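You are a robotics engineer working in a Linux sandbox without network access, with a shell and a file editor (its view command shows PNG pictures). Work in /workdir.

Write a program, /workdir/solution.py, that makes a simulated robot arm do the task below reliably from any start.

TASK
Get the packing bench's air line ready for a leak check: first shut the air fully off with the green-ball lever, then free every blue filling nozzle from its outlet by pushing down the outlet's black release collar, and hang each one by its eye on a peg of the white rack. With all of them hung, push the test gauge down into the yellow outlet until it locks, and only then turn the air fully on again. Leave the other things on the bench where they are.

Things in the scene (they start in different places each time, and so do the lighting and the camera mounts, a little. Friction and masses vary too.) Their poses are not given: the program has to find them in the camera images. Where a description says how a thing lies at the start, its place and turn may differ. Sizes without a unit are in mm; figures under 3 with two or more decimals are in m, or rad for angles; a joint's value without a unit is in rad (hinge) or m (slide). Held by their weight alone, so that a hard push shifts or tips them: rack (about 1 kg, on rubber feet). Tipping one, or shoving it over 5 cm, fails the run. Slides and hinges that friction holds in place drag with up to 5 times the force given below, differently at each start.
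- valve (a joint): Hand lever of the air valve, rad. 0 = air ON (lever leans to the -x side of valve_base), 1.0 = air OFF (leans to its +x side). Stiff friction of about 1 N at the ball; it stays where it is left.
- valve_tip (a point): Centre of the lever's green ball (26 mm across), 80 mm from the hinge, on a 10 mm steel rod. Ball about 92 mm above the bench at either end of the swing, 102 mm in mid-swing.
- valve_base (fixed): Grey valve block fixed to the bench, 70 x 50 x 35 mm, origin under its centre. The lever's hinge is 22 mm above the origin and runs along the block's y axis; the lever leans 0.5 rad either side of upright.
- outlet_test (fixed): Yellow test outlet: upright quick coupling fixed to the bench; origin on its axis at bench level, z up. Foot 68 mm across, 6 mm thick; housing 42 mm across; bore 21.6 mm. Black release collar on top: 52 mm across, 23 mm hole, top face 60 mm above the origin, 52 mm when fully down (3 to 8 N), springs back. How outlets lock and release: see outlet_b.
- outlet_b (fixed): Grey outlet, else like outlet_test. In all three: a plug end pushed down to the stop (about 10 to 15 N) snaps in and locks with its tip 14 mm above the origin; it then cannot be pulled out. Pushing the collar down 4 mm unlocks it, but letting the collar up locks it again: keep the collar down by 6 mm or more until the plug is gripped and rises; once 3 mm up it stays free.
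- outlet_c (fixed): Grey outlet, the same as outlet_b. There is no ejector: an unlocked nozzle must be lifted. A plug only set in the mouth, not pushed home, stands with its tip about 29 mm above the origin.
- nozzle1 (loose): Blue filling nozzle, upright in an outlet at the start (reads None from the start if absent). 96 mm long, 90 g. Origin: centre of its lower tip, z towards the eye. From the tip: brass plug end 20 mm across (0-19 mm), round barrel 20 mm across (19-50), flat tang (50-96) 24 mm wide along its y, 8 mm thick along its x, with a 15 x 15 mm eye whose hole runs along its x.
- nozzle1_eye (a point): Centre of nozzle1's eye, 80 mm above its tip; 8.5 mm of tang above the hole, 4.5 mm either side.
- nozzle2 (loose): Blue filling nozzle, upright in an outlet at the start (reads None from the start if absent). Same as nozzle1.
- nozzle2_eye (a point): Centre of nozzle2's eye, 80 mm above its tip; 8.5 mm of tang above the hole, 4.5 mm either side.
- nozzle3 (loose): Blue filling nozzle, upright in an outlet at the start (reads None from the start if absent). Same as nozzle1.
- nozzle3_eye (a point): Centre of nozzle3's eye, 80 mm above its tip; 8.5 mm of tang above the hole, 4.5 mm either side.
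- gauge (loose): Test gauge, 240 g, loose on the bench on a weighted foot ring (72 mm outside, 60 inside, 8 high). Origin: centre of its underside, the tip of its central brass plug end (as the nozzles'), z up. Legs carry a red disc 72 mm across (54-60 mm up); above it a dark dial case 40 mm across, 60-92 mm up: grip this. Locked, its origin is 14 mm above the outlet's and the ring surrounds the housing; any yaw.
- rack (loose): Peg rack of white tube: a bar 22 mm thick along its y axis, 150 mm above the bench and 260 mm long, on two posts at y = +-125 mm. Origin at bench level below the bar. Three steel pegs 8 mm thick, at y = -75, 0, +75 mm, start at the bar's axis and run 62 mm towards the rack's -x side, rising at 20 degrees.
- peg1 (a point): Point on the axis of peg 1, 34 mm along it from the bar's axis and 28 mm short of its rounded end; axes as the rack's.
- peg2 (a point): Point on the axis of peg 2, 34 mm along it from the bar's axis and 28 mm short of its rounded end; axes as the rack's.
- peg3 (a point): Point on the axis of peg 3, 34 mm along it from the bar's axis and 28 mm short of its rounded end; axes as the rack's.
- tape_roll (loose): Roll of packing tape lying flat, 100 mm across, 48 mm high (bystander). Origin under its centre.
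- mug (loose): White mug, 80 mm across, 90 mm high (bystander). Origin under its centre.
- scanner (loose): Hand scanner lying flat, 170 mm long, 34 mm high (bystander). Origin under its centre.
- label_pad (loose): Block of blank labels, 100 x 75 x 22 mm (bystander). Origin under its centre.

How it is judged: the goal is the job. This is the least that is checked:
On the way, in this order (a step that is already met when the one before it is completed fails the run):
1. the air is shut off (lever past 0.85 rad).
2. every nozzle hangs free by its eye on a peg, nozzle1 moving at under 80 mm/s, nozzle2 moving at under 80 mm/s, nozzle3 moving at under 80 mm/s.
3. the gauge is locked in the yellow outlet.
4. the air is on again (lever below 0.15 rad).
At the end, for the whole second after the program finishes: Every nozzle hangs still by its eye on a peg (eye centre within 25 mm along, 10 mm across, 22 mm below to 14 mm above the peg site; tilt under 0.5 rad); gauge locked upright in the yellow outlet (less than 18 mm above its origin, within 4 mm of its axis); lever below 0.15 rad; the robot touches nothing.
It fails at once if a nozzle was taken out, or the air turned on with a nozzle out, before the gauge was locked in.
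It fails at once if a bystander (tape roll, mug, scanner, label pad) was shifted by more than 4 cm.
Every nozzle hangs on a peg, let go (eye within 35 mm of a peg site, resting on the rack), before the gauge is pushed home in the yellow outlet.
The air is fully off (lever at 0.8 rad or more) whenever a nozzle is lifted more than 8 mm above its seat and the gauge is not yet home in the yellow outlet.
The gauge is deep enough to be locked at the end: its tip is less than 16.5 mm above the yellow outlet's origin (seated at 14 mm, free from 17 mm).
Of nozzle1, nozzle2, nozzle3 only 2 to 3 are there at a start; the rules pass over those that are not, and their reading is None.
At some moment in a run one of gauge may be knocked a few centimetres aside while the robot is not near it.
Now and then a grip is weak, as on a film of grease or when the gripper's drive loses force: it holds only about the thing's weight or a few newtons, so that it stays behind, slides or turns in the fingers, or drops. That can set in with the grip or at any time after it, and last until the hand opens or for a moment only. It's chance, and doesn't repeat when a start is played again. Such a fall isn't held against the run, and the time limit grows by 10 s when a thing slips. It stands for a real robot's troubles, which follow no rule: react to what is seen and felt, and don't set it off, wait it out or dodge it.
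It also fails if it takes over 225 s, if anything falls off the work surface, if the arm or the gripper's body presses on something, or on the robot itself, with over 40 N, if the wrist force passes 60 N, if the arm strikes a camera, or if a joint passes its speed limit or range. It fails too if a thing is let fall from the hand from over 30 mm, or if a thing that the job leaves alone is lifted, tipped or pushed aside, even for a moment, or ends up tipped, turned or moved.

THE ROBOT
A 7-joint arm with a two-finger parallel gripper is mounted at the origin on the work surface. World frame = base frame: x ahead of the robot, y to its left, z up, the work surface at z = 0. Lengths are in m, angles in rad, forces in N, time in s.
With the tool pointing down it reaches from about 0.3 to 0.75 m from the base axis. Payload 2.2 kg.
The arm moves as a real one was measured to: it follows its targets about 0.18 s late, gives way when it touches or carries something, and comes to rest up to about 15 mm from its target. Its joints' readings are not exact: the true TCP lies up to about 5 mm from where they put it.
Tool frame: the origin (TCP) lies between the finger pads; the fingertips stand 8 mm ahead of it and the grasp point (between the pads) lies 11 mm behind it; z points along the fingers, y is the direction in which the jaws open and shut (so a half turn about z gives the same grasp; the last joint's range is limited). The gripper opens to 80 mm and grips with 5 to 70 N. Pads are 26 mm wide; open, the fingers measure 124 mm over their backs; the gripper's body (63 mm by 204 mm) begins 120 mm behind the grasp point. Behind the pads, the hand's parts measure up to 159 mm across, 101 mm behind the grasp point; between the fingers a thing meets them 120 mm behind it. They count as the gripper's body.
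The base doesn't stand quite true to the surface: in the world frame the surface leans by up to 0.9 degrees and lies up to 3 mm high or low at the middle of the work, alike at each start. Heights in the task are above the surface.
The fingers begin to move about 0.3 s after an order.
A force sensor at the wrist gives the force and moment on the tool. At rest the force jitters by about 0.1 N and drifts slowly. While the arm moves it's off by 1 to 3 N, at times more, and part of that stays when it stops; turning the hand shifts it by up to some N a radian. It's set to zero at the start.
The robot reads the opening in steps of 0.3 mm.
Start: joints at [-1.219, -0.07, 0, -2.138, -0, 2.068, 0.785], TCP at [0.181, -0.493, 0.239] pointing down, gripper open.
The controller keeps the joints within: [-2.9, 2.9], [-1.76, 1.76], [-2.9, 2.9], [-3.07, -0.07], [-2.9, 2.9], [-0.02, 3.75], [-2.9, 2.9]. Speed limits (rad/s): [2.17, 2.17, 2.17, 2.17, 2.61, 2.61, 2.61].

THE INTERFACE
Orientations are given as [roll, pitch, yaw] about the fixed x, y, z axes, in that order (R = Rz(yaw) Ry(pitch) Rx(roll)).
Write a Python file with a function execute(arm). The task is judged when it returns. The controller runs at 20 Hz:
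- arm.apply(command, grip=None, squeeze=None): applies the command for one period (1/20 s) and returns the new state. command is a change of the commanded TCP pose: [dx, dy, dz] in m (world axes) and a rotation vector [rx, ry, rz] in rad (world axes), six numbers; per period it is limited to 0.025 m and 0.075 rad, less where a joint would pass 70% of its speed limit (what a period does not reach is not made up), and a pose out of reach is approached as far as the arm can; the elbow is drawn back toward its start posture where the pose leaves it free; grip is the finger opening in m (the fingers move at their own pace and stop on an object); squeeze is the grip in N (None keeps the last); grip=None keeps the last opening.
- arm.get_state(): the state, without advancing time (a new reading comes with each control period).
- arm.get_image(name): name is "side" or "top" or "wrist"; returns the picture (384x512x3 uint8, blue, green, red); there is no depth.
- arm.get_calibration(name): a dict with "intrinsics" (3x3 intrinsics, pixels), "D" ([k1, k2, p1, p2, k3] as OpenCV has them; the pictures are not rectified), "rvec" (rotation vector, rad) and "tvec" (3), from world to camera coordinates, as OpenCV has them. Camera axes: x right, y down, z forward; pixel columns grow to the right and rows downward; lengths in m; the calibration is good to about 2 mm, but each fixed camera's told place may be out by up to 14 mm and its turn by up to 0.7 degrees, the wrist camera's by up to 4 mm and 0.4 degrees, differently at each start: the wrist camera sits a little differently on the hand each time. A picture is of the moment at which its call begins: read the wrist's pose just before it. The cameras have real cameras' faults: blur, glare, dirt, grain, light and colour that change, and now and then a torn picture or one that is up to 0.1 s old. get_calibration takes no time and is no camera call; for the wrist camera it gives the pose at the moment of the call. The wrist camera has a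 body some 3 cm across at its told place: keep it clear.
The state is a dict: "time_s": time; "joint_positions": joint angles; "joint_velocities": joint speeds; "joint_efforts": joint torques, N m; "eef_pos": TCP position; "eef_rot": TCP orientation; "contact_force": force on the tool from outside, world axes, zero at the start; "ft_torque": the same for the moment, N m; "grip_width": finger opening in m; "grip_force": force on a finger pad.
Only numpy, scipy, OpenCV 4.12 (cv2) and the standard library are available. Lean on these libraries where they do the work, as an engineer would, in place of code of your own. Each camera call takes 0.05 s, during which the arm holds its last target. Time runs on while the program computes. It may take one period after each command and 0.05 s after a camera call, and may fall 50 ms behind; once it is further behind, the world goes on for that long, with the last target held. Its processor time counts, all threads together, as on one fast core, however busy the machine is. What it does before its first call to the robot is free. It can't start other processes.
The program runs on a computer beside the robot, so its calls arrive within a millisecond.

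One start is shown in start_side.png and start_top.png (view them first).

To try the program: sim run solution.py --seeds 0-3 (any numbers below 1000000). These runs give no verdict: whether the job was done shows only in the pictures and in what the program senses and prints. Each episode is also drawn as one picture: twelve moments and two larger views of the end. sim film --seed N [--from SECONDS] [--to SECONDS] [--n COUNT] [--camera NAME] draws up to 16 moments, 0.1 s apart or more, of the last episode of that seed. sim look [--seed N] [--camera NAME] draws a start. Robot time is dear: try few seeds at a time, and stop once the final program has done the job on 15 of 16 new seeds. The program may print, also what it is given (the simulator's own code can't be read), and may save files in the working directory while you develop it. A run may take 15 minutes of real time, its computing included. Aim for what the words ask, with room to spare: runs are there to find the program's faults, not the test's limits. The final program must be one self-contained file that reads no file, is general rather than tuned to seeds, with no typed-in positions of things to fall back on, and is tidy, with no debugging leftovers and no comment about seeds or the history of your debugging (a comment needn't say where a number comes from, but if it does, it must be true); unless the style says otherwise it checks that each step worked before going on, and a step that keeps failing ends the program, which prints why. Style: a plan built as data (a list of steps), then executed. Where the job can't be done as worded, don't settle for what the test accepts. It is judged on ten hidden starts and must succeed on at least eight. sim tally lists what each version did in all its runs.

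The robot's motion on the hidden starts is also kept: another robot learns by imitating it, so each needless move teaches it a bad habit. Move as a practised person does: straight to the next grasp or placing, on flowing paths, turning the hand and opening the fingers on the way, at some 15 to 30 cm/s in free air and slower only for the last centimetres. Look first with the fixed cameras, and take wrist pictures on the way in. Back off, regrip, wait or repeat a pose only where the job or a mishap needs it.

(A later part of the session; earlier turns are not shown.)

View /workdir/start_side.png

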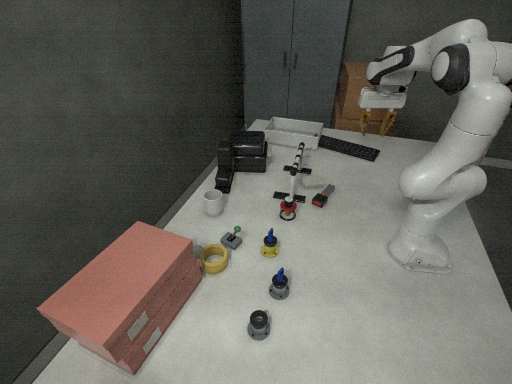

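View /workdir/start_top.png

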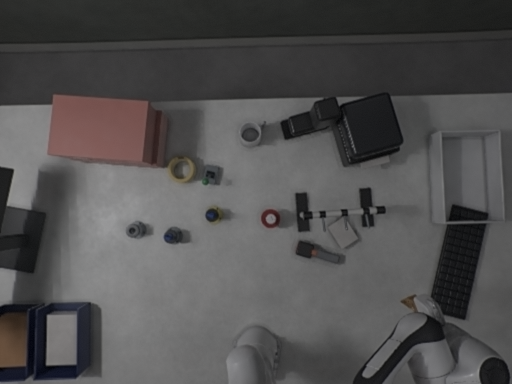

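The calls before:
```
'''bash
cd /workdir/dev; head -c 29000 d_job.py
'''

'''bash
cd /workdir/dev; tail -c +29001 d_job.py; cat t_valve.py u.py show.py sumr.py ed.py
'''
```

```text


# ------------------------------------------------------------ wrist camera

class WristCamera:
    """The wrist camera, with its place on the hand corrected by where it sees the fingers."""

    def __init__(self, arm, hand):
        self.arm, self.hand, self.last = arm, hand, -np.inf
        self.calibration = arm.get_calibration("wrist")
        rotation, centre = camera_pose(self.calibration)
        rotation, centre = hand.R.T @ rotation, hand.R.T @ (centre - hand.p)
        fingers = placed(finger_shape(hand.width), -centre, np.eye(3))
        fits = [fit(View(arm.get_image("wrist"), self.calibration, rotation, centre),
                    lambda p: placed(fingers, centre + p[:3], rot(p[3:])), np.zeros(6),
                    [2 * MM] * 3 + [0.003] * 3, 6 * MM, (5, 3, 2, 2)) for _ in range(2)]
        p, support = max(fits, key=lambda result: result[1])
        log('mount', p=p, q=support)
        if support < 0.4:
            raise Failed("the wrist camera does not show the fingers")
        self.R, self.centre = rot(-p[3:]) @ rotation, centre - rot(-p[3:]) @ p[:3]

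    def due(self):
        return self.hand.time >= self.last + (0.29 if norm(self.hand.velocity) > 0.2 else 0.19)

    def look(self, held=()):
        """A view in the world frame; the fingers and the parts `held` in them hide what is behind."""
        hand = self.hand
        hand.read()
        self.last = hand.time
        blind = placed(finger_shape(hand.width) + list(held), hand.p, hand.R)
        return View(self.arm.get_image("wrist"), self.calibration, hand.R @ self.R,
                    hand.p + hand.R @ self.centre, blind)

    def in_hand(self, view):
        """The same picture as a view in the tool frame. The camera is on the side of the -y finger."""
        view = copy(view)
        far, near = finger_shape(self.hand.width)
        view.R, view.centre, view.blind, view.backdrop = self.R, self.centre, [near], [far]
        return view


# ------------------------------------------------------ things being followed

FINGERTIP = 8 * MM                          # ahead of the TCP
EYE = EZ * 80 * MM                          # in the nozzle's frame


class Thing:
    """Something on the bench. Its pose starts x, y, z, yaw, and follows the wrist pictures."""

    def __init__(self, name, model, pose, sigma):
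        self.name, self.model, self.pose, self.sigma = name, model, np.array(pose, float), sigma
        self.fits, self.doubt = deque(maxlen=3), 35 * MM

    @property
    def place(self):
        return self.pose[:3]

    def point(self, local):
        """World position of points given in the upright thing's frame, in mm."""
        return self.place + np.asarray(local) @ rot(-EZ * self.pose[3]) * MM

    def forget(self, doubt):
        self.fits.clear()
        self.doubt = doubt

    def first_guess(self, view):
        return self.pose

    def see(self, view, speed):
        guess = self.pose if self.fits else self.first_guess(view)
        search = 0.1 * speed + (3 * MM if len(self.fits) > 1 else self.doubt)
        pose, support = fit(view, self.model, guess, self.sigma, search if search > 5 * MM else 0)
        seen = support > 0.45 and Outline(view, self.model(pose)).count > 70
        log(self.name, p=pose, q=support, seen=seen, speed=speed, model=self.model, view=view)
        if seen:
            self.fits.append(pose)
            self.pose = np.median(self.fits, axis=0) if len(self.fits) == 3 else pose.copy()
        return seen


class Valve(Thing):
    def __init__(self, ball_place):
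        super().__init__("valve", valve_model, (*(ball_place - ball_centre(0)[:2] * MM), 0, 0, 0),
                         (0.01, 0.01, 0.002, 0.1, 0))
        self.turn_known = False

    def ball(self, angle=None):
        return self.point(ball_centre(self.pose[4] if angle is None else angle))

    def first_guess(self, view):
        """Find the ball, then try the block at every turn round it."""
        if self.turn_known:
            return self.pose
        centre = fit(view, standing([(ball((0, 0, 0), 13), GREEN)]), (*self.ball(), 0), (0.01, 0.01, 0, 0),
                     self.doubt + 0.015, (3,))[0][:3]
        poses = [np.r_[centre - rot(EZ * yaw) @ ball_centre(self.pose[4]) * MM, yaw, self.pose[4]]
                 for yaw in np.arange(-15, 15) * np.pi / 15]
        return max(poses, key=lambda pose: Outline(view, standing(VALVE_BLOCK)(pose)).support(5))

    def read_lever(self, view):
        """The lever's angle: where on its arc the green is, refined against the block."""
        angles, patch = np.linspace(-0.1, 1.1, 25), ball((0, 0, 0), 11, 30)
        green = [view.colour_at("green", self.ball(angle) + patch).mean() for angle in angles]
        guess = np.r_[self.pose[:4], angles[np.argmax(green)]]
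        pose, support = fit(view, valve_model, guess, (0.003, 0.003, 0.003, 0.02, 0.1))
        log('lever', p=pose, q=support, guess=guess[4], model=self.model, view=view)
        return float(np.clip((pose if support > 0.35 else guess)[4], 0, 1))


class Outlet(Thing):
    """The yaw in its pose is that of the nozzle's tang."""

    def __init__(self, place, yellow, loaded):
        super().__init__("yellow outlet" if yellow else "grey outlet", self.shape, (*place, 0, 0),
                         (0.01, 0.01, 0.002, 0.1))
        self.parts, self.loaded = outlet_shape(YELLOW if yellow else GREY), loaded
        self.raised = 0.0       # of a nozzle that has dropped back into the mouth
        self.evidence = np.zeros(len(TANG_YAWS))

    def nozzle(self):
        return placed(SEATED_NOZZLE, EZ * self.raised, np.eye(3)) if self.loaded else []

    def shape(self, p):
        return standing(self.parts + self.nozzle())(p)

    def weigh_tang(self, view, place, weight=1.0):
        self.evidence += weight * tang_evidence(view, place + EZ * self.raised)
        turn = wrap(TANG_YAWS[np.argmax(self.evidence)] - self.pose[3], np.pi)
        if abs(turn) > 0.2:
            self.pose[3] += turn
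            for pose in self.fits:
                pose[3] = self.pose[3]

    def glimpse(self, view, search):
        """Use a distant view for the tang's yaw only."""
        pose, support = fit(view, self.shape, self.pose, (0.01, 0.01, 0, 0), search, (2, 2))
        if support > 0.45:
            self.weigh_tang(view, pose[:3])

    def see(self, view, speed):
        seen = super().see(view, speed)
        if seen and self.loaded:
            self.weigh_tang(view, self.fits[-1][:3], 0.2 / (0.1 + speed))
        return seen

    def find_again(self, view):
        """Whether a nozzle that left the hand stands in this outlet; if so, note how."""
        if np.mean(view.colour_at("blue", self.point(np.outer(range(70, 110, 4), EZ))) > 0.06) < 0.55:
            return False
        self.loaded, self.evidence = True, np.zeros(len(TANG_YAWS))
        supports = {}
        for self.raised in (0.0, 15 * MM):
            yaw = TANG_YAWS[np.argmax(tang_evidence(view, self.place + EZ * self.raised))]
            supports[self.raised, yaw] = fit(view, self.shape, np.r_[self.place, yaw], (0.002, 0.002, 0, 0.1))[1]
        self.raised, self.pose[3] = max(supports, key=supports.get)
        log('again', s=str(supports), p=self.pose, model=self.shape, view=view)
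        return True


Kind = namedtuple("Kind", "name colour parts axis_height key_point grip_at opening squeeze widths weight")
# Sizes in mm. The key point is the one that must be brought to its goal; grip_at is used when it has fallen.
NOZZLE_KIND = Kind("nozzle", "blue", TANG + BARREL, 10, 80, 35, 44, 35, (15, 27), 0.9)
GAUGE_KIND = Kind("gauge", "red", GAUGE + GAUGE_FOOT, 36, 0, 79, 62, 60, (33, 44), 2.35)


class Fallen(Thing):
    """A nozzle or the gauge on its side. Its place is the point on its axis 57 mm from its tip."""

    MIDDLE = 57

    def __init__(self, kind, place):
        parts = placed(kind.parts, -EZ * self.MIDDLE * MM, np.eye(3))
        super().__init__(f"fallen {kind.name}", lambda p: placed(parts, p[:3], lying_frame(p)), (*place, 0, 0, 0),
                         (0.01, 0.01, 0.002, 0.1, 0.1 * (kind is NOZZLE_KIND), 0.02))
        self.kind = kind

    def along(self, distance):
        return self.place + lying_frame(self.pose)[:, 2] * (distance - self.MIDDLE) * MM

    def locate(self, view):
        """Try every heading, then every roll; returns the support."""
        guesses = [np.r_[self.place, yaw, 0, 0] for yaw in np.arange(20) * np.pi / 10]
        self.pose, support = best_fit(view, self.model, guesses, self.sigma, 5)
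        if self.kind is NOZZLE_KIND:
            guesses = [np.r_[self.pose[:4], roll, 0] for roll in (0, 0.5, -0.5, np.pi / 2)]
            self.pose, support = best_fit(view, self.model, guesses, self.sigma, 4)
        log('locate', p=self.pose, q=support, model=self.model, view=view)
        return support


class Held:
    """What is in the fingers: the place of its key point and its axes, in the tool frame."""

    def __init__(self, kind, parts, hand, point, axes):
        self.kind, self.parts = kind, placed(parts, -EZ * kind.key_point * MM, np.eye(3))
        # Closing has centred it between the jaws and squared it to them.
        self.axes = hand.R.T @ axes
        self.axes = Rotation.align_vectors([self.axes[:, 2] * (1, 0, 1)], [self.axes[:, 2]])[0].as_matrix() @ self.axes
        self.pose = np.r_[hand.R.T @ (point - hand.p) * (1, 0, 1), 0, 0, 0]
        self.lean = -np.arctan2(self.axes[0, 2], -self.axes[2, 2])      # of the hand, when the thing is upright
        self.fits = deque([self.pose], 3)
        self.leeway, self.sigma = 0.0, (0.003, 0.001, 0.003, 0.003, 0.03, 0.003)

    def model(self, p):
        return placed(self.parts, p[:3], rot(p[3:]) @ self.axes)

    def see(self, view):
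        """Fit it where it was, and where it would be if it had slid or turned in the fingers."""
        pose, support = fit(view, self.model, self.pose, self.sigma, reaches=(4, 2))
        if support < 0.7:
            slides = [self.pose - np.r_[self.axes[:, 2] * d * MM, 0, 0, 0] for d in range(-15, 41, 5) if d]
            turns = [np.r_[rot(EY * a) @ (self.pose[:3] + EZ * 0.02) - EZ * 0.02, self.pose[3:] + EY * a]
                     for a in (-0.3, -0.2, -0.1, 0.1, 0.2, 0.3)]
            other, other_support = best_fit(view, self.model, slides + turns, self.sigma)
            if other_support > support + 0.05:
                pose, support = other, other_support
        log('held', p=pose, q=support, nom=self.pose, model=self.model, view=view)
        if support > 0.5:
            self.fits.append(pose)
            middle = np.median(self.fits, axis=0)
            if len(self.fits) == 3 and norm((middle - self.pose)[:3]) > self.leeway:
                self.pose, self.leeway = middle, 0.0
        return pose if support > 0.5 else self.pose

    def hand_pose(self, point, axes):
        """The hand's pose that brings the key point to `point` and the thing's axes to `axes`."""
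        rotation = axes @ self.axes.T
        return point - rotation @ self.pose[:3], rotation


# ----------------------------------------------------------------- the job

OVER_RACK, OVER_THINGS = 0.195, 0.128       # heights that the lowest point of hand and load keeps
HANG_LEAN = np.radians(14)                  # brings the eye's hole nearly into line with the peg
PICK_LEAN = np.radians(40)                  # of the hand, towards the top end of a fallen thing
GAUGE_GRIP = 75 * MM                        # TCP above the gauge's underside
# The hand as boxes in the tool frame, in mm: centre, half size, and whether it widens with the opening.
HAND_BOXES = np.array([(0, 0, -4, 15, 15, 12, 1), (0, 0, -34, 15, 29, 18, 1), (0, 0, -82, 15, 39, 30, 1),
                       (0, 0, -122, 25, 80, 10, 0), (0, 0, -180, 32, 102, 49, 0), (67, -23, -185, 25, 25, 25, 0)])


class Lost(Failed):
    """The thing is no longer in the hand."""


class Job:
    """What the robot knows of the bench, and the steps of the job."""

    def __init__(self, arm):
        self.hand = Hand(arm)
        self.top, side = BenchMap(fixed_view(arm, "top")), BenchMap(fixed_view(arm, "side"))
        self.camera = WristCamera(arm, self.hand)
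        scores = combined_scores(self.top, side)
        found = {"green ball": peak(scores["ball"]), "gauge": peak(scores["gauge"]),
                 "yellow outlet": find_yellow(self.top, scores["yellow"]), "nozzles": peak(scores["nozzle"])}
        for name, (_, score) in found.items():
            if score < 0.08:
                raise Failed(f"the fixed cameras do not show the {name}")
        self.valve = Valve(found["green ball"][0])
        self.gauge = Thing("gauge", standing(GAUGE), (*found["gauge"][0], 0, 0), (0.01, 0.01, 0.003, 0))
        self.rack = Thing("rack", standing(RACK), find_rack(self.top), (0.01, 0.01, 0.005, 0.05))
        self.yellow, self.with_nozzles = Outlet(found["yellow outlet"][0], True, False), []
        for _ in range(3):
            place, score = peak(scores["nozzle"], [outlet.place for outlet in self.with_nozzles])
            if score >= 0.08:
                yellow = norm(place - self.yellow.place[:2]) < 0.04
                outlet = Outlet(place, yellow, True)
                outlet.glimpse(self.top.view, 0.012)
                outlet.glimpse(side.view, 0.05)
                self.with_nozzles.append(outlet)
                self.yellow = outlet if yellow else self.yellow
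        self.outlets = self.with_nozzles + [self.yellow] * (not self.yellow.loaded)
        mug = mug_under(self.top, self.rack.pose)
        self.mug = None if mug is None or norm((mug - self.gauge.place)[:2]) < 0.05 else self.in_rack_frame(mug)
        self.hung, self.touched = [], []
        self.held = self.lost_at = None

    # ---- room and routes

    def in_rack_frame(self, points):
        return (points - self.rack.place) @ rot(EZ * self.rack.pose[3]) / MM

    def near_rack(self, points, margin):
        x, y, _ = np.moveaxis(self.in_rack_frame(points), -1, 0)
        return (x > -62 - margin) & (x < 14 + margin) & (np.abs(y) < 140 + margin)

    def bench_height(self, place):
        """As felt at the nearest outlet, or else as seen at the valve."""
        return min(self.touched or [self.valve.place], key=lambda other: norm((other - place)[:2]))[2]

    def obstacles(self, without, hung):
        """The things that stand on the bench, as spheres: centres and radii."""
        rack = [((0, y, 150), 14) for y in range(-130, 131, 20)]
        rack += [((0, y, z), 12) for y in (-125, 125) for z in range(20, 131, 22)]
        rack += [(peg_point(y, along), 5) for y in PEG_YS for along in range(18, 59, 10)]
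        rack += [(peg_point(y, along) + EZ * z, 13) for y in hung for along in (20, 38) for z in (4, -18, -44, -70)]
        rack += [(self.mug * (1, 1, 0.6), 50)] if self.mug is not None else []
        spheres = {self.rack: rack, self.gauge: [((0, 0, 40), 40), ((0, 0, 78), 22)],
                   self.valve: [((0, 0, 15), 38), (ball_centre(self.valve.pose[4]) * 0.7, 10),
                                (ball_centre(self.valve.pose[4]), 13)]}
        for outlet in self.outlets:
            spheres[outlet] = [((0, 0, 32), 34)] + [((0, 0, 75), 13), ((0, 0, 98), 13)] * outlet.loaded
        kept = [(thing.point(c), r * MM) for thing, own in spheres.items() if thing not in without for c, r in own]
        return map(np.array, zip(*kept))

    def room(self, poses, opening, without, hung=None):
        """For each pose, the distance between the open hand and the nearest obstacle."""
        centres, radii = self.obstacles(without, self.hung if hung is None else hung)
        places, rotations = map(np.array, zip(*poses))
        local = (centres - places[:, None]) @ rotations
        half = HAND_BOXES[:, 3:6] * MM + np.outer(HAND_BOXES[:, 6], EY) * opening / 2
        outside = np.maximum(np.abs(local[:, :, None] - HAND_BOXES[:, :3] * MM) - half, 0)
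        return (np.linalg.norm(outside, axis=3) - radii[:, None]).min((1, 2))

    def roomy_turn(self, places, opening, wanted, without, leans=(0.0,)):
        """The hand's yaw and lean with room at all `places`: upright, and near the `wanted` yaw, if it can be."""
        yaws = bearing(places[0]) + np.arange(-1.6, 2.4, 0.1)
        options = [(yaw, lean) for lean in leans for yaw in yaws]
        room = np.min([self.room([(place, hand_down(*option)) for option in options], opening, without)
                       for place in places], axis=0)
        cost = [0.003 * abs(yaw - wanted) + 0.012 * abs(lean) for yaw, lean in options]
        for k in np.argsort(cost - np.minimum(room, 0.018)):
            rotation = hand_down(*options[k])
            way = [(place - rotation[:, 2] * back, rotation) for place in places for back in (0, 0.1)]
            if room[k] > 0 and all(map(reachable, way)):
                log('turn', o=str(options[k]), room=room[k])
                return options[k]
        raise Failed("there is no room for the hand")

    def clear_place(self, near):
        reach = np.linalg.norm(GRID, axis=2)
        allowed = (reach > 0.4) & (reach < 0.6) & ~self.near_rack(np.dstack([GRID, reach * 0]), 85)
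        allowed &= np.linalg.norm(GRID - self.gauge.place[:2], axis=2) > 0.1
        spot = np.r_[clear_spot(self.top, near, allowed), 0]
        return spot + EZ * self.bench_height(spot)

    def travel(self, goal, below=FINGERTIP, watch=None):
        """Move to goal(), keeping what hangs `below` the TCP above the rack wherever it is near."""
        start, shares = self.hand.aim, np.linspace(0, 1, 41)
        line = start[0] + np.outer(shares, goal()[0] - start[0])
        safe = self.rack.place[2] + OVER_RACK + below
        near = np.flatnonzero(self.near_rack(line, 55))
        for k in near[[0, -1]] if near.size else ():
            if line[k, 2] < safe - 3 * MM:
                via = on_the_way(start, goal(), shares[k], np.r_[line[k, :2], safe])
                self.hand.move(lambda: via, FAST, watch)
        self.hand.move(goal, FAST, watch)

    def rise(self, height, watch=None):
        up = (np.r_[self.hand.aim[0][:2], max(height, self.hand.aim[0][2])], self.hand.aim[1])
        self.hand.move(lambda: up, FAST, watch)

    def withdraw(self, distance):
        """Back away along the fingers."""
        away = (self.hand.aim[0] - self.hand.aim[1][:, 2] * distance, self.hand.aim[1])
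        self.hand.move(lambda: away, FAST * 0.85)

    # ---- looking and holding on the way

    def watching(self, thing, within=0.13):
        """A watch for Hand.move that keeps the pose of `thing` up to date."""
        def watch():
            if self.camera.due() and norm((thing.place - self.hand.p)[:2]) < within:
                thing.see(self.camera.look(), norm(self.hand.velocity))
        return watch

    def make_sure_of(self, thing, goal, watch, fits=2):
        if not self.hand.hold(lambda: len(thing.fits) >= fits, 1.5, goal, watch):
            raise Failed(f"the wrist camera does not show the {thing.name}")

    def come_down(self, thing, at, heights, watch):
        """Come down through the three `heights`, passing the second only once `thing` is seen and in line."""
        hand = self.hand
        self.travel(at(heights[0]), watch=watch)
        hand.move(at(heights[1]), BRISK, watch)
        self.make_sure_of(thing, at(heights[1]), watch)
        hand.hold(lambda: norm(np.cross(hand.aim[0] - hand.p, hand.R[:, 2])) < 8 * MM, 1.0, at(heights[1]), watch)
        hand.move(at(heights[2]), BRISK * 0.7, watch)

    def grip(self, kind):
        if not kind.widths[0] < self.hand.close(kind.squeeze) / MM < kind.widths[1]:
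            raise Failed(f"the fingers missed the {kind.name}")
        self.hand.relax()
        self.hand.load = kind.weight

    def still_held(self):
        if self.hand.width < (self.held.kind.widths[0] - 3) * MM:
            raise Lost(f"the {self.held.kind.name} slipped out of the fingers")

    def look_past_load(self):
        """A picture that also brings the load's pose in the fingers up to date."""
        view = self.camera.look(self.held.model(self.held.pose))
        return view, self.held.see(self.camera.in_hand(view))

    def let_go(self, opening):
        self.hand.open(opening * MM)
        self.held = None

    # ---- the lever

    def throw_lever(self, angle):
        hand, valve = self.hand, self.valve
        opening, see_valve = 46 * MM, self.watching(valve)
        valve.forget(8 * MM if valve.turn_known else 35 * MM)
        surveyed, wanted = valve.ball(), heading(hand.aim) if valve.turn_known else 0.0
        yaw, _ = self.roomy_turn([valve.ball(a) for a in (0, 0.5, 1)], opening, wanted, [valve])

        def at_ball(above, lever=None):
            return lambda: (valve.ball(lever) + EZ * (above - 5) * MM, hand_down(yaw))

        def watch():
            see_valve()
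            if len(valve.fits) > 1 and not valve.turn_known:
                # The first thing seen from close by also shows how far out the survey is.
                valve.turn_known = True
                for thing in (self.gauge, self.rack, *self.outlets):
                    thing.pose[:2] += np.clip((valve.ball() - surveyed)[:2], -0.025, 0.025)

        hand.fingers(opening)
        self.come_down(valve, at_ball, (70, 35, 0), watch)
        hand.settle(15 * MM, at_ball(0))
        if not 19 * MM < hand.close(15) < 30 * MM:
            raise Failed("the fingers missed the ball")
        hand.zero_force()
        for lever in np.linspace(valve.pose[4], angle + (0.1 if angle > 0.5 else -0.1), 7)[1:]:
            if hand.move(at_ball(0, lever), 0.1, lambda: norm(hand.force) > 18 or hand.width < 15 * MM):
                break
        else:
            hand.hold(lambda: norm(hand.velocity) < 0.01 or norm(hand.force) > 14, 1.0)
        hand.relax()
        hand.open(opening)
        valve.pose[4] = valve.read_lever(self.camera.look())
        if abs(valve.pose[4] - angle) > 0.09:
            raise Failed(f"the lever stands at {valve.pose[4]:.2f} rad")
        valve.pose[4] = angle
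        self.rise(valve.place[2] + 0.15)

    # ---- the nozzles

    def take_nozzle(self, outlet):
        found = outlet if self.lost_at is None else self.search(NOZZLE_KIND, outlet)
        if found is outlet:
            self.free_nozzle(outlet)
        elif found is self.rack:
            self.hung.append(self.next_peg()[0])
        else:
            self.pick_up(found)
            self.rise(0.2, self.still_held)

    def free_nozzle(self, outlet):
        """Push the collar down with the fingertips, grip the tang by its edges, and lift."""
        hand = self.hand
        outlet.forget(20 * MM)
        outlet.pose[2] = self.bench_height(outlet.place)
        middle = (bearing(outlet.place) + self.rack.pose[3]) / 2
        outlet.pose[3] = middle + wrap(outlet.pose[3] - middle, np.pi)

        def tips_at(height):
            return lambda: (outlet.place + EZ * (height * MM + FINGERTIP), hand_down(outlet.pose[3]))

        hand.fingers(38 * MM)
        extra = outlet.raised / MM
        self.come_down(outlet, tips_at, (150 + extra, 124 + extra, 70), self.watching(outlet))
        pressed = hand.press(tips_at(34), 10)
        log('pressed', z=hand.p[2] - FINGERTIP - outlet.place[2], f=hand.force)
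        if not pressed or abs(hand.p[2] - FINGERTIP - outlet.place[2] - 52 * MM) > 10 * MM:
            raise Failed("the fingertips did not push the collar home")
        self.grip(NOZZLE_KIND)
        outlet.pose[2] = hand.p[2] - FINGERTIP - 52 * MM
        self.touched.append(outlet.place.copy())
        # The pads give a little, so that less of the tang's width shows.
        parts = [(points * (1, 0.88, 1), colour) for points, colour in TANG] + BARREL
        held = Held(NOZZLE_KIND, parts, hand, outlet.point((0, 0, 94 + extra)), rot(EZ * heading(hand.aim)))
        held.leeway = 3.5 * MM
        out = (hand.p + EZ * 0.06, hand.R)
        if hand.move(lambda: out, BRISK, lambda: hand.force[2] < -14):
            raise Failed("the nozzle is still locked")
        self.held, outlet.loaded = held, False
        self.rise(outlet.place[2] + OVER_THINGS + 46 * MM, self.still_held)

    def free_pegs(self):
        """The pegs under which neither the gauge nor the mug is in a nozzle's way."""
        below = [(self.in_rack_frame(self.gauge.place), 20)] + ([] if self.mug is None else [(self.mug, 40)])
        return [y for y in PEG_YS
                if all(np.hypot(at[0] - np.clip(at[0], -92, -12), at[1] - y) > radius + 18 for at, radius in below)]

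    def next_peg(self):
        """The peg for the next nozzle, and how far from the bar it goes. Too few pegs are shared."""
        pegs = sorted(self.free_pegs(), key=lambda y: (self.hung.count(y), -y * self.side_of_outlets()))
        if not pegs:
            raise Failed("no peg has room under it")
        return pegs[0], 51 if pegs[0] in self.hung else 34 if len(pegs) >= len(self.with_nozzles) else 30

    def side_of_outlets(self):
        return np.sign(self.in_rack_frame(self.yellow.place)[1])

    def hangs_on(self, peg, view):
        tops = self.rack.point([peg_point(peg, along) + (0, y, 14) for along in range(14, 58, 3) for y in (-7, 0, 7)])
        blue = view.colour_at("blue", tops).reshape(-1, 3).mean(1).max()
        log('hung', blue=blue, view=view)
        return blue > 0.06

    def hang_nozzle(self):
        hand, rack, held = self.hand, self.rack, self.held
        if held is None:
            return      # it stayed on the peg when it left the fingers
        rack.forget(8 * MM if self.hung else 25 * MM)
        peg, depth = self.next_peg()
        # Gripped across, the nozzle leans further so that the hand leans less.
        lean = HANG_LEAN if abs(held.lean) < 0.3 else np.radians(24)

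        def eye_at(along, above=0):
            return lambda: held.hand_pose(rack.point(peg_point(peg, along) + EZ * above),
                                          rot(EZ * rack.pose[3]) @ rot(EY * lean))

        def watch():
            self.still_held()
            if self.camera.due():
                view, _ = self.look_past_load()
                if norm(hand.p - eye_at(84)()[0]) < 0.11:
                    rack.see(view, norm(hand.velocity))

        entry = eye_at(115, 18)
        line = np.linspace(hand.aim[0], entry()[0], 40)
        if self.near_rack(line, 32).any() and abs(self.in_rack_frame(line[0])[1]) > 150:
            corner = np.r_[rack.point((-108, np.sign(self.in_rack_frame(line[0])[1]) * 178, 0))[:2], line[-1, 2]]
            share = norm(corner - line[0]) / (norm(corner - line[0]) + norm(line[-1] - corner))
            via = on_the_way(hand.aim, entry(), share, corner)
            hand.move(lambda: via, FAST, watch)
        hand.move(entry, FAST, watch)
        hand.move(eye_at(80), BRISK * 0.7, watch)
        self.make_sure_of(rack, eye_at(80), watch, 3)
        hand.settle(4 * MM, eye_at(80), watch)
        hand.zero_force()
        outwards = rot(EZ * rack.pose[3]) @ PEG_AXIS

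        def blocked():
            self.still_held()
            if (hand.p - eye_at(68)()[0]) @ outwards > 0:
                watch()
            return hand.force @ outwards > 2.5

        on = not hand.move(eye_at(depth), SLOW, blocked) and hand.settle(4 * MM, eye_at(depth, -2.5), blocked)
        # A nozzle that missed the peg has been stopped by it, or pushed aside in the fingers.
        if not on or norm((self.look_past_load()[1] - held.pose)[:3]) > 8 * MM:
            hand.relax()
            hand.move(eye_at(95), SLOW, self.still_held)
            raise Failed("the eye did not go onto the peg")
        self.let_go(42)
        self.withdraw(0.08)
        if not any(self.hangs_on(peg, self.camera.look()) for _ in range(2)):
            raise Lost("the nozzle is not on the peg")
        self.hung.append(peg)

    # ---- the gauge

    def gauge_in_the_way(self):
        """Whether the gauge must be moved first: it takes up pegs, or would be shut in by the nozzles."""
        grips = [(self.gauge.place + EZ * GAUGE_GRIP, hand_down(yaw)) for yaw in np.arange(0, np.pi, 0.15)]
        shut_in = self.room(grips, 62 * MM, [self.gauge], PEG_YS).max() < 8 * MM
        return self.near_rack(self.gauge.place, 75) and (shut_in or len(self.free_pegs()) < len(self.with_nozzles))

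    def grip_gauge(self, wanted, leans=(0.0,)):
        hand, gauge = self.hand, self.gauge
        gauge.forget(60 * MM)
        opening, surveyed = GAUGE_KIND.opening * MM, gauge.place.copy()
        yaw, lean = self.roomy_turn([surveyed + EZ * GAUGE_GRIP], opening, wanted, [gauge, self.yellow], leans)

        def at(back):
            grip_height, rotation = GAUGE_GRIP + 6 * MM * abs(np.sin(lean)), hand_down(yaw, lean)
            return lambda: (gauge.place + EZ * grip_height - rotation[:, 2] * back * MM, rotation)

        see_gauge = self.watching(gauge, 0.16)

        def watch():
            see_gauge()
            if len(gauge.fits) > 1 and norm((gauge.place - surveyed)[:2]) > 0.015:
```

```text
             if self.room([at(0)()], opening, [gauge, self.yellow])[0] < 3 * MM:
                    raise Failed("the gauge has moved to where this grip has no room")

        hand.fingers(opening)
        try:
            self.come_down(gauge, at, (85 + 40 * abs(lean), 45 + 30 * abs(lean), 0), watch)
        except Failed:
            self.lost_at = None if gauge.fits else gauge.place.copy()
            raise
        hand.settle(12 * MM, at(0), watch)
        self.grip(GAUGE_KIND)
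        self.held = Held(GAUGE_KIND, GAUGE, hand, gauge.place, rot(EZ * yaw))
        self.held.sigma = (0.003, 0.002, 0.003, 0, 0.01, 0)

    def stand_gauge_down(self):
        """Stand the gauge, held with a leaning hand or not, on a clear place."""
        hand, held = self.hand, self.held
        spot = self.clear_place(hand.p)
        # A hand that leans across the arm's plane leaves the arm most freedom.
        across = bearing(spot) + np.copysign(1.4, heading(hand.aim) - bearing(spot))
        yaw, _ = self.roomy_turn([spot + EZ * GAUGE_GRIP, spot + EZ * 0.2], 62 * MM,
                                 across if abs(held.lean) > 0.2 else heading(hand.aim), [self.gauge], [held.lean])
        self.put_down(spot, rot(EZ * yaw))
        self.gauge.pose[:3] = spot

    def move_gauge(self):
        """Draw the gauge out from the rack with a leaning hand, and stand it clear."""
        hand = self.hand
        if not self.find_gauge() and self.gauge_in_the_way():
            self.grip_gauge(self.rack.pose[3], (0.0, -0.35, 0.35, -0.5, 0.5, -0.62, 0.62, -0.74))
            back = -hand.R[:, 2]
            out = on_the_way(hand.aim, (hand.p, hand_down(heading(hand.aim))), 0.5,
                             hand.p + back * (1, 1, 0) * 0.1 / max(norm(back[:2]), 0.3) + EZ * 0.036)
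            hand.move(lambda: out, BRISK * 0.7, self.still_held)
            self.stand_gauge_down()

    def find_gauge(self):
        """Find the gauge if it was lost; True if it had fallen over and has been stood up."""
        found = self.gauge if self.lost_at is None else self.search(GAUGE_KIND)
        if found is not self.gauge:
            self.pick_up(found)
            self.stand_gauge_down()
        return found is not self.gauge

    def take_gauge(self):
        self.find_gauge()
        here, way = heading(self.hand.aim), bearing(self.yellow.place - self.gauge.place)
        self.grip_gauge(here + wrap(way - here, 2 * np.pi) / 3, (0.0, -0.3, 0.3))

    def plug_in_gauge(self):
        hand, outlet, held = self.hand, self.yellow, self.held
        outlet.forget(20 * MM)
        outlet.pose[2], outlet.sigma = self.bench_height(outlet.place), (0.01, 0.01, 0, 0)
        way = (outlet.place - hand.p) * (1, 1, 0)
        here = heading(hand.aim)
        turn = wrap(bearing(way) - here, 2 * np.pi)
        # The camera sees past the gauge best when it is on the leading side.
        yaw, _ = self.roomy_turn([outlet.place + EZ * (GAUGE_GRIP + 14 * MM)], 56 * MM,
                                 here + turn - np.clip(turn, -0.7, 0.7), [self.gauge, outlet], [held.lean])
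        ahead = rot(EZ * (yaw + np.clip(wrap(bearing(way) - yaw, 2 * np.pi), -1.2, 1.2))) @ EX

        def tip_at(height, short=0):
            return lambda: held.hand_pose(outlet.place + (EZ * height - ahead * short) * MM, rot(EZ * yaw))

        def watch():
            self.still_held()
            if self.camera.due():
                view, _ = self.look_past_load()
                view.blind += placed(GAUGE_FOOT, hand.p + hand.R @ held.pose[:3], hand.R @ held.axes)
                if norm((outlet.place - hand.p)[:2]) < 0.13:
                    outlet.see(view, norm(hand.velocity))

        def tip(pose):
            return (hand.p + hand.R @ pose[:3] - outlet.place) / MM

        if norm(tip(held.pose)[:2]) > 8 or tip(held.pose)[2] > 40:
            self.rise(outlet.place[2] + self.gauge_carry_height(tip_at(0)()[0]) + GAUGE_GRIP, self.still_held)
            self.travel(tip_at(self.gauge_carry_height(tip_at(0)()[0]) / MM, 80), GAUGE_GRIP, watch)
            hand.move(tip_at(76, 45), BRISK * 0.7, watch)
            self.make_sure_of(outlet, tip_at(76, 55), watch)
            hand.move(tip_at(71), BRISK * 0.7, watch)
            hand.hold(lambda: norm(tip(held.pose)[:2]) < 5, 1.0, tip_at(69), self.still_held)
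        pressed = hand.press(tip_at(-16), 20)
        self.still_held()
        depth = tip(self.look_past_load()[1])
        log('home', tip=depth, f=hand.force)
        hand.relax()
        if not pressed or depth[2] > 22:
            raise Failed("the gauge did not lock")
        self.let_go(56)
        self.gauge.pose[:3] = outlet.point((0, 0, 14))
        self.withdraw(0.055)

    def gauge_carry_height(self, goal):
        """Low over the outlets, unless the way passes the lever."""
        line = np.linspace(self.hand.aim[0], goal, 30)
        return OVER_THINGS if np.linalg.norm((line - self.valve.ball())[:, :2], axis=1).min() < 0.085 else 0.085

    # ---- after a mishap

    def recover(self, lost):
        """After a failed step: note where a thing was lost, and get an empty hand clear."""
        hand = self.hand
        hand.relax()
        if lost:
            self.held, self.lost_at = None, hand.p.copy()
        if self.held is None:
            hand.open(np.clip(hand.width + 8 * MM, 44 * MM, 80 * MM))
            height = 0.21 if self.near_rack(hand.p, 40) else 0.16
            self.withdraw(max(height - hand.p[2], 0) / max(-hand.R[2, 2], 0.5))

    def search(self, kind, outlet=None):
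        """Look down round the place of a loss; returns the thing that the lost one is, or is in or on."""
        hand, lost_at = self.hand, self.lost_at
        hand.fingers(80 * MM)
        if outlet and norm((outlet.place - hand.p)[:2]) < 0.04 and outlet.find_again(self.camera.look()):
            self.lost_at = None
            return outlet
        yaw = bearing(lost_at)
        for offset in ((-0.04, 0), (-0.16, 0), (-0.04, -0.16), (-0.04, 0.16)):
            above = lost_at * (1, 1, 0) + rot(EZ * yaw) @ (*offset, 0)
            above = above * max(1, 0.33 / norm(above)) + EZ * 0.25
            self.travel(lambda: (above, hand_down(yaw)))
            hand.settle(4 * MM)
            view = self.camera.look()
            found = self.spot_nozzle(view, outlet) if outlet else self.spot_gauge(view)
            if found:
                self.lost_at = None
                return found
        raise Failed(f"the {kind.name} is nowhere to be seen")

    def spot_fallen(self, kind, view, known=()):
        """The likeliest fallen thing of a kind in a view, and its support."""
        height = self.bench_height(self.hand.p) + kind.axis_height * MM
        things = [Fallen(kind, place) for place in view.patches(kind.colour, height, known)]
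        return max(((thing, thing.locate(view)) for thing in things), key=lambda pair: pair[1], default=(None, 0))

    def spot_nozzle(self, view, outlet):
        if outlet.find_again(view):
            return outlet
        known = [part for other in self.outlets for part in standing(other.nozzle())(other.pose)]
        known += standing([(box((-55, -8), (y - 13, y + 13), (70, 178)), BLUE) for y in self.hung])(self.rack.pose)
        fallen, support = self.spot_fallen(NOZZLE_KIND, view, known)
        if support > 0.55:
            return fallen
        peg = self.next_peg()[0]
        return self.rack if peg not in self.hung and self.hangs_on(peg, view) else None

    def spot_gauge(self, view):
        fallen, best = self.spot_fallen(GAUGE_KIND, view)
        found, bench = fallen, self.bench_height(self.hand.p)
        for height in (0, 0.025, 0.05):
            for place in view.patches("red", bench + height + 0.06):
                pose, support = fit(view, self.gauge.model, (*place[:2], bench + height, 0), self.gauge.sigma, 0.025)
                log('upright', p=pose, q=support, model=self.gauge.model, view=view)
                if support > max(best, 0.6):
                    found, best, self.gauge.pose = self.gauge, support, pose
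        return found if best > 0.5 else None

    def pick_up(self, thing):
        """Grip a fallen thing with the hand leaning towards its top end, so that it can be brought upright.

        Where that has no room or is out of reach, or the nozzle's eye faces sideways, it is first laid
        down afresh.
        """
        kind, opening = thing.kind, thing.kind.opening * MM
        without = [self.gauge] if kind is GAUGE_KIND else []
        on_edge = abs(wrap(thing.pose[4], np.pi)) > 0.8
        ways = [self.fallen_grip(thing, PICK_LEAN, back)() for back in (0, 150)]
        cramped = self.room(ways, opening, without).min() < 8 * MM
        if on_edge or cramped or not all(reachable(pose, 0.3) for pose in ways):
            if self.room([self.fallen_grip(thing, 0, 0)()], opening, without)[0] < -3 * MM:
                raise Failed(f"the {thing.name} lies where the hand has no room")
            self.grip_fallen(thing, 0)
            spot = self.clear_place(thing.place) + EZ * kind.axis_height * MM
            # Tilted well off its edge, the tang falls flat.
            thing.pose = np.r_[spot, bearing(spot), thing.pose[4] - 0.6 * on_edge, 0]
            self.put_down(thing.along(kind.key_point), lying_frame(thing.pose))
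            self.lost_at = spot
            thing = self.search(kind, self.outlets[0] if kind is NOZZLE_KIND else None)
            if not isinstance(thing, Fallen) or abs(wrap(thing.pose[4], np.pi)) > 0.8:
                raise Lost(f"the {kind.name} did not come to lie as meant")
        self.grip_fallen(thing, PICK_LEAN)

    def fallen_grip(self, thing, lean, back):
        """Goal `back` mm short of the grip on a fallen thing."""
        def goal():
            middle, period = bearing(thing.place) + np.pi / 4, 2 * np.pi if lean else np.pi
            rotation = hand_down(middle + np.clip(wrap(thing.pose[3] - middle, period), -2.7, 2.7), lean)
            if thing.kind is GAUGE_KIND:
                return thing.along(thing.kind.grip_at) - rotation[:, 2] * back * MM, rotation
            # The fingertips' lower corners come down to the bench.
            tips = thing.along(thing.kind.grip_at - 15 * np.sin(lean)) + EZ * (13 * np.sin(lean) - 10) * MM
            return tips - rotation[:, 2] * (FINGERTIP + back * MM), rotation
        return goal

    def grip_fallen(self, thing, lean):
        hand, kind = self.hand, thing.kind
        thing.forget(12 * MM)
        self.lost_at = thing.place.copy()
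        hand.fingers(kind.opening * MM)
        self.come_down(thing, lambda back: self.fallen_grip(thing, lean, back), (190, 70, 15),
                       self.watching(thing, 0.16))
        hand.settle(4 * MM, self.fallen_grip(thing, lean, 15))
        if kind is NOZZLE_KIND:
            hand.press(self.fallen_grip(thing, lean, -12), 2.5)
            hand.relax()
        else:
            hand.move(self.fallen_grip(thing, lean, 0), SLOW)
            hand.settle(5 * MM)
        self.grip(kind)
        thing.pose[4] = wrap(thing.pose[4], np.pi)
        self.held = Held(kind, kind.parts, hand, thing.along(kind.key_point), lying_frame(thing.pose))
        self.held.sigma, self.lost_at = (0.003, 0.001, 0.003, 0.02, 0.02, 0.02), None

    def put_down(self, point, axes):
        """Carry the load over everything, set it down with its key point at `point`, and let go."""
        hand, held = self.hand, self.held

        def above(height):
            return lambda: held.hand_pose(point + EZ * height, axes)

        self.rise(OVER_THINGS + GAUGE_GRIP, self.still_held)
        self.travel(above(OVER_THINGS + 0.01), GAUGE_GRIP, self.still_held)
        hand.move(above(0.025), BRISK, self.still_held)
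        hand.settle(0.012)
        touched = hand.press(above(-0.03), held.kind.weight + 2.5)
        self.still_held()
        hand.relax()
        if not touched:
            raise Failed("the bench was not felt")
        self.let_go(held.kind.opening)
        self.withdraw(0.08)
        self.rise(OVER_THINGS + 0.02)


# ---------------------------------------------------------------- the plan

Step = namedtuple("Step", "name action arguments carries_on")     # carries_on: with what the step before took
ATTEMPTS = 4


def make_plan(job):
    plan = [Step("shut the air off", job.throw_lever, (1.0,), False)]
    if job.gauge_in_the_way():
        plan.append(Step("move the gauge clear of the rack", job.move_gauge, (), False))
    for outlet in sorted(job.with_nozzles, key=lambda outlet: norm(outlet.place - job.valve.place)):
        plan += [Step(f"take the nozzle of the {outlet.name}", job.take_nozzle, (outlet,), False),
                 Step("hang the nozzle", job.hang_nozzle, (), True)]
    return plan + [Step("take the gauge", job.take_gauge, (), False),
                   Step("push the gauge home", job.plug_in_gauge, (), True),
                   Step("turn the air on", job.throw_lever, (0.0,), False)]


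def run(job, plan):
    """Do the steps in order. A failed one is tried again, after taking again what was lost in it."""
    index, failures = 0, [0] * len(plan)
    while index < len(plan):
        step = plan[index]
        print(f"{job.hand.time:5.1f} s  {step.name}")
        try:
            step.action(*step.arguments)
            index += 1
        except Failed as error:
            print(f"{job.hand.time:5.1f} s    failed: {error}")
            failures[index] += 1
            job.recover(isinstance(error, Lost))
            if failures[index] == ATTEMPTS:
                raise Failed(f"'{step.name}' failed {ATTEMPTS} times; the last time, {error}")
            if step.carries_on and job.held is None:
                index -= 1
    job.hand.settle(8 * MM)


def execute(arm):
    try:
        job = Job(arm)
        run(job, make_plan(job))
        print(f"{job.hand.time:5.1f} s  done")
    except Failed as error:
        print(f"stopped: {error}")
from u import *
import lib as S
from lib import *
S.log=lambda *a,**k:None
G=[];V=[]
for sd in (2,3,4,7,14):
    St,I,LG=load('r',sd);last=[]
    for e in LG:
        if e['name'] in('valve','lever'):
            n,st,c,im=I[e['img']];v=View(im,c,*e['cam'])
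            if e['name']=='valve':
                last.append(e['p'])
                if e['speed']<.15: V.append((v,e['p']))
            else:
                p=np.median(last[-3:],0);m=lambda x:standing([(ball(ball_centre(x[4]),13),GREEN)])(x)
                x,q=fit(v,m,np.r_[p[:4],e['guess']],(0,0,0.001,0.03,0.1));print(sd,'lever',e['p'][4].round(3),e['guess'].round(2),'ball only',x[4].round(3),round(q,2))
def mod(x):
    g=x[5:]*1e3
    blk=np.vstack([box((-g[0],g[0]),(-g[1],g[1]),(g[4],35-g[2])),box((-g[0]+g[3],g[0]-g[3]),(-g[1]+g[3],g[1]-g[3]),(0,35))])
    return standing([(blk,GREY),VALVE_BLOCK[1]]+placed(LEVER,EZ*.022,rot(EY*(x[4]-.5))))(x)
g=np.array([35,25,2,2,2])*MM
for it in range(4):
    R=[fit(v,mod,np.r_[p,g],[.003,.003,.003,.05,0]+[.001]*5) for v,p in V];g=np.median([r[0][5:] for r in R],0);print(g*1e3,np.mean([r[1] for r in R]))
R=[fit(v,mod,np.r_[p,g],[.003,.003,.003,.05,0]+[0]*5) for v,p in V];print(np.round([r[1] for r in R],2));print(np.round([Outline(v,valve_model(p)).support() for v,p in V],2))
mont([overlay(S,v,mod(r[0]),size=380) for (v,p),r in list(zip(V,R))[::2]],5)
import pickle,cv2,numpy as np,sys
sys.path.insert(0,'/workdir')
np.set_printoptions(precision=4,suppress=True,linewidth=170)
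def load(t,s):
    d=pickle.load(open('/workdir/data/%s_%s.pkl'%(t,s),'rb'))
    if t=='r' and d[1][0][3].ndim<3: d=(d[0],[(*i[:3],cv2.imdecode(i[3],1)) for i in d[1]],d[2])
    return d
def mont(ims,n,f='/workdir/m.png'):
    ims=list(ims)
    while len(ims)%n: ims.append(ims[0]*0)
    cv2.imwrite(f,np.vstack([np.hstack(ims[i:i+n]) for i in range(0,len(ims),n)]))
def txt(im,t,p=(5,18)):
    im=np.ascontiguousarray(im); cv2.putText(im,str(t),p,0,.6,(0,255,255),2); return im
def ortho(c,im,z,res=.002,xr=(.25,.95),yr=(-.55,.55)):
    X,Y=np.meshgrid(np.arange(xr[1],xr[0],-res),np.arange(yr[1],yr[0],-res),indexing='ij')
    P=np.stack([X,Y,X*0+z],-1).reshape(-1,3)
    uv=cv2.projectPoints(P,c['rvec'],c['tvec'],c['intrinsics'],c['D'])[0].reshape(*X.shape,2).astype('f4')
    return cv2.remap(im,uv,None,cv2.INTER_CUBIC)
from scipy.spatial.transform import Rotation as Ro
DH=[(0,.333,0),(0,0,-np.pi/2),(0,.316,np.pi/2),(.0825,0,np.pi/2),(-.0825,.384,-np.pi/2),(0,0,np.pi/2),(.088,0,np.pi/2)]
def fk(q,L=.107+.2):
    T=np.eye(4);Z=[];O=[]
    for (a,d,al),t in zip(DH,q):
        c,s,ca,sa=np.cos(t),np.sin(t),np.cos(al),np.sin(al)
        T=T@np.array([[c,-s,0,a],[s*ca,c*ca,-sa,-d*sa],[s*sa,c*sa,ca,d*ca],[0,0,0,1]]);Z.append(T[:3,2]);O.append(T[:3,3])
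    p=T[:3,3]+L*T[:3,2];R=T[:3,:3]@Ro.from_euler('z',-np.pi/4).as_matrix()
    Z=np.array(Z);return p,R,np.vstack([np.cross(Z,p-np.array(O)).T,Z.T])
def plot(rows,f='/workdir/m.png',W=1800,H=200):
    out=[];cols=[(255,0,0),(0,150,0),(0,0,255),(0,160,200),(200,0,200),(0,0,0),(200,200,0)]
    for name,t,ys in rows:
        im=np.full((H,W,3),255,'u1');ys=np.array(ys,float).reshape(len(t),-1);t=np.array(t);lo,hi=np.nanmin(ys),np.nanmax(ys)+1e-9
        X=lambda x:(x-t[0])/(t[-1]-t[0])*(W-1);Y=lambda y:(H-5)-(y-lo)/(hi-lo)*(H-10)
        for s in range(int(np.ceil(t[0])),int(t[-1])+1):
            cv2.line(im,(int(X(s)),0),(int(X(s)),H),(225,)*3);cv2.putText(im,str(s),(int(X(s)),H-3),0,.35,(90,)*3)
        cv2.line(im,(0,int(Y(0))),(W,int(Y(0))),(170,)*3)
        for k in range(ys.shape[1]): cv2.polylines(im,[(np.c_[X(t),Y(ys[:,k])]*16).astype('i4')],False,cols[k%7],1,cv2.LINE_AA,4)
        cv2.putText(im,'%s [%.4g %.4g]'%(name,lo,hi),(5,15),0,.55,(0,0,0));im[-1]=0;out.append(im)
    cv2.imwrite(f,np.vstack(out))
def overlay(S,view,parts,f=4,size=None,raw=None):
    o=S.Outline(view,parts);im=np.clip(view.image*150,0,255).astype('u1')
    if o.count==0: return cv2.resize(im,(size or 400,)*2)
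    lo,hi=o.at.min(0)-10,o.at.max(0)+10;c=(lo+hi)/2
    if size: f=size/max(hi-lo);w=h=size
    else: w,h=((hi-lo)*f).astype(int)
    A=np.array([[f,0,w/2-f*c[0]],[0,f,h/2-f*c[1]]]);out=cv2.warpAffine(im,A,(w,h),flags=cv2.INTER_CUBIC)
    for p in o.at@A[:,:2].T+A[:,2]: cv2.circle(out,tuple(np.rint(p).astype(int)),1,(0,255,0),-1)
    return out
from u import *
import lib as S
sd=sys.argv[1];St,I,LG=load('r',sd)
t0,t1=(float(sys.argv[2]),float(sys.argv[3])) if len(sys.argv)>3 else (0,999)
ims=[]
np.set_printoptions(precision=1)
for e in LG:
    if not t0<=e['t']<=t1: continue
    print('%5.2f'%e['t'],e['name'],*['%s=%s'%(k,(v*1e3 if k in('p','d','nom') else v) if isinstance(v,np.ndarray) else '%.4f'%v if isinstance(v,(float,np.floating)) else v) for k,v in e.items() if k not in('t','name','img','cam','parts','bd','K')])
    if 'cam' in e:
        n,st,c,im=[i for i in I[:e['img']+1] if i[2]['intrinsics'][0,0]==e['K']][-1];v=S.View(im,c,*e['cam']);v.backdrop=e['bd']
        ims.append(txt(overlay(S,v,e['parts'],size=240) if 'parts' in e else cv2.resize(im[40:340,150:450],(240,240)),'%.1f %.2f'%(e['t'],e.get('q',0))))
if ims: mont(ims[:96],8,'../m2.png')
St=[s for s in St if t0<=s['time_s']<=t1];t=[s['time_s'] for s in St];A=lambda k:np.array([s[k] for s in St])
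plot([('pos',t,A('eef_pos')),('z',t,np.c_[A('eef_pos')[:,2],A('aim')[:,2]]),('err',t,np.clip(A('eef_pos')-A('ref'),-.01,.01)),('F',t,A('contact_force')),('F5',t,np.clip(A('contact_force'),-5,5)),('w',t,np.c_[A('grip_width'),A('grip_force')/1e3]),('speed',t,np.r_[0,np.linalg.norm(np.diff(A('eef_pos'),axis=0),axis=1)/np.diff(t)]),('dt',t,np.r_[0,np.diff(t)])],H=180)
from u import *
np.set_printoptions(precision=1)
for sd in sys.argv[1:]:
    St,I,LG=load('r',sd);o=[]
    for e in LG:
        n=e['name']
        if n=='lever':o.append('lever %.2f/%.2f'%(e['p'][4],e['q']))
        if n=='pressed':o.append('press %.1f'%(e['z']*1e3))
        if n=='hung':o.append('hung %.2f'%e['blue'])
        if n=='home':o.append('home %s'%e['tip'])
    qs={}
    for e in LG:
        if 'q' in e and e['q']>0 and e.get('speed',0)<.13: qs.setdefault(e['name'],[]).append(e['q'])
    print(sd,*o,'|',*['%s %.2f/%.2f'%(k[:6],min(v),np.median(v)) for k,v in qs.items()])
def rep(f,*pairs):
    s=open(f).read()
    for a,b in zip(pairs[::2],pairs[1::2]):
        assert s.count(a)==1,(s.count(a),a)
        s=s.replace(a,b)
    open(f,'w').write(s)
def between(f,a,b,new):
    s=open(f).read();i=s.index(a);j=s.index(b,i) if b else len(s);open(f,'w').write(s[:i]+new+s[j:])
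```

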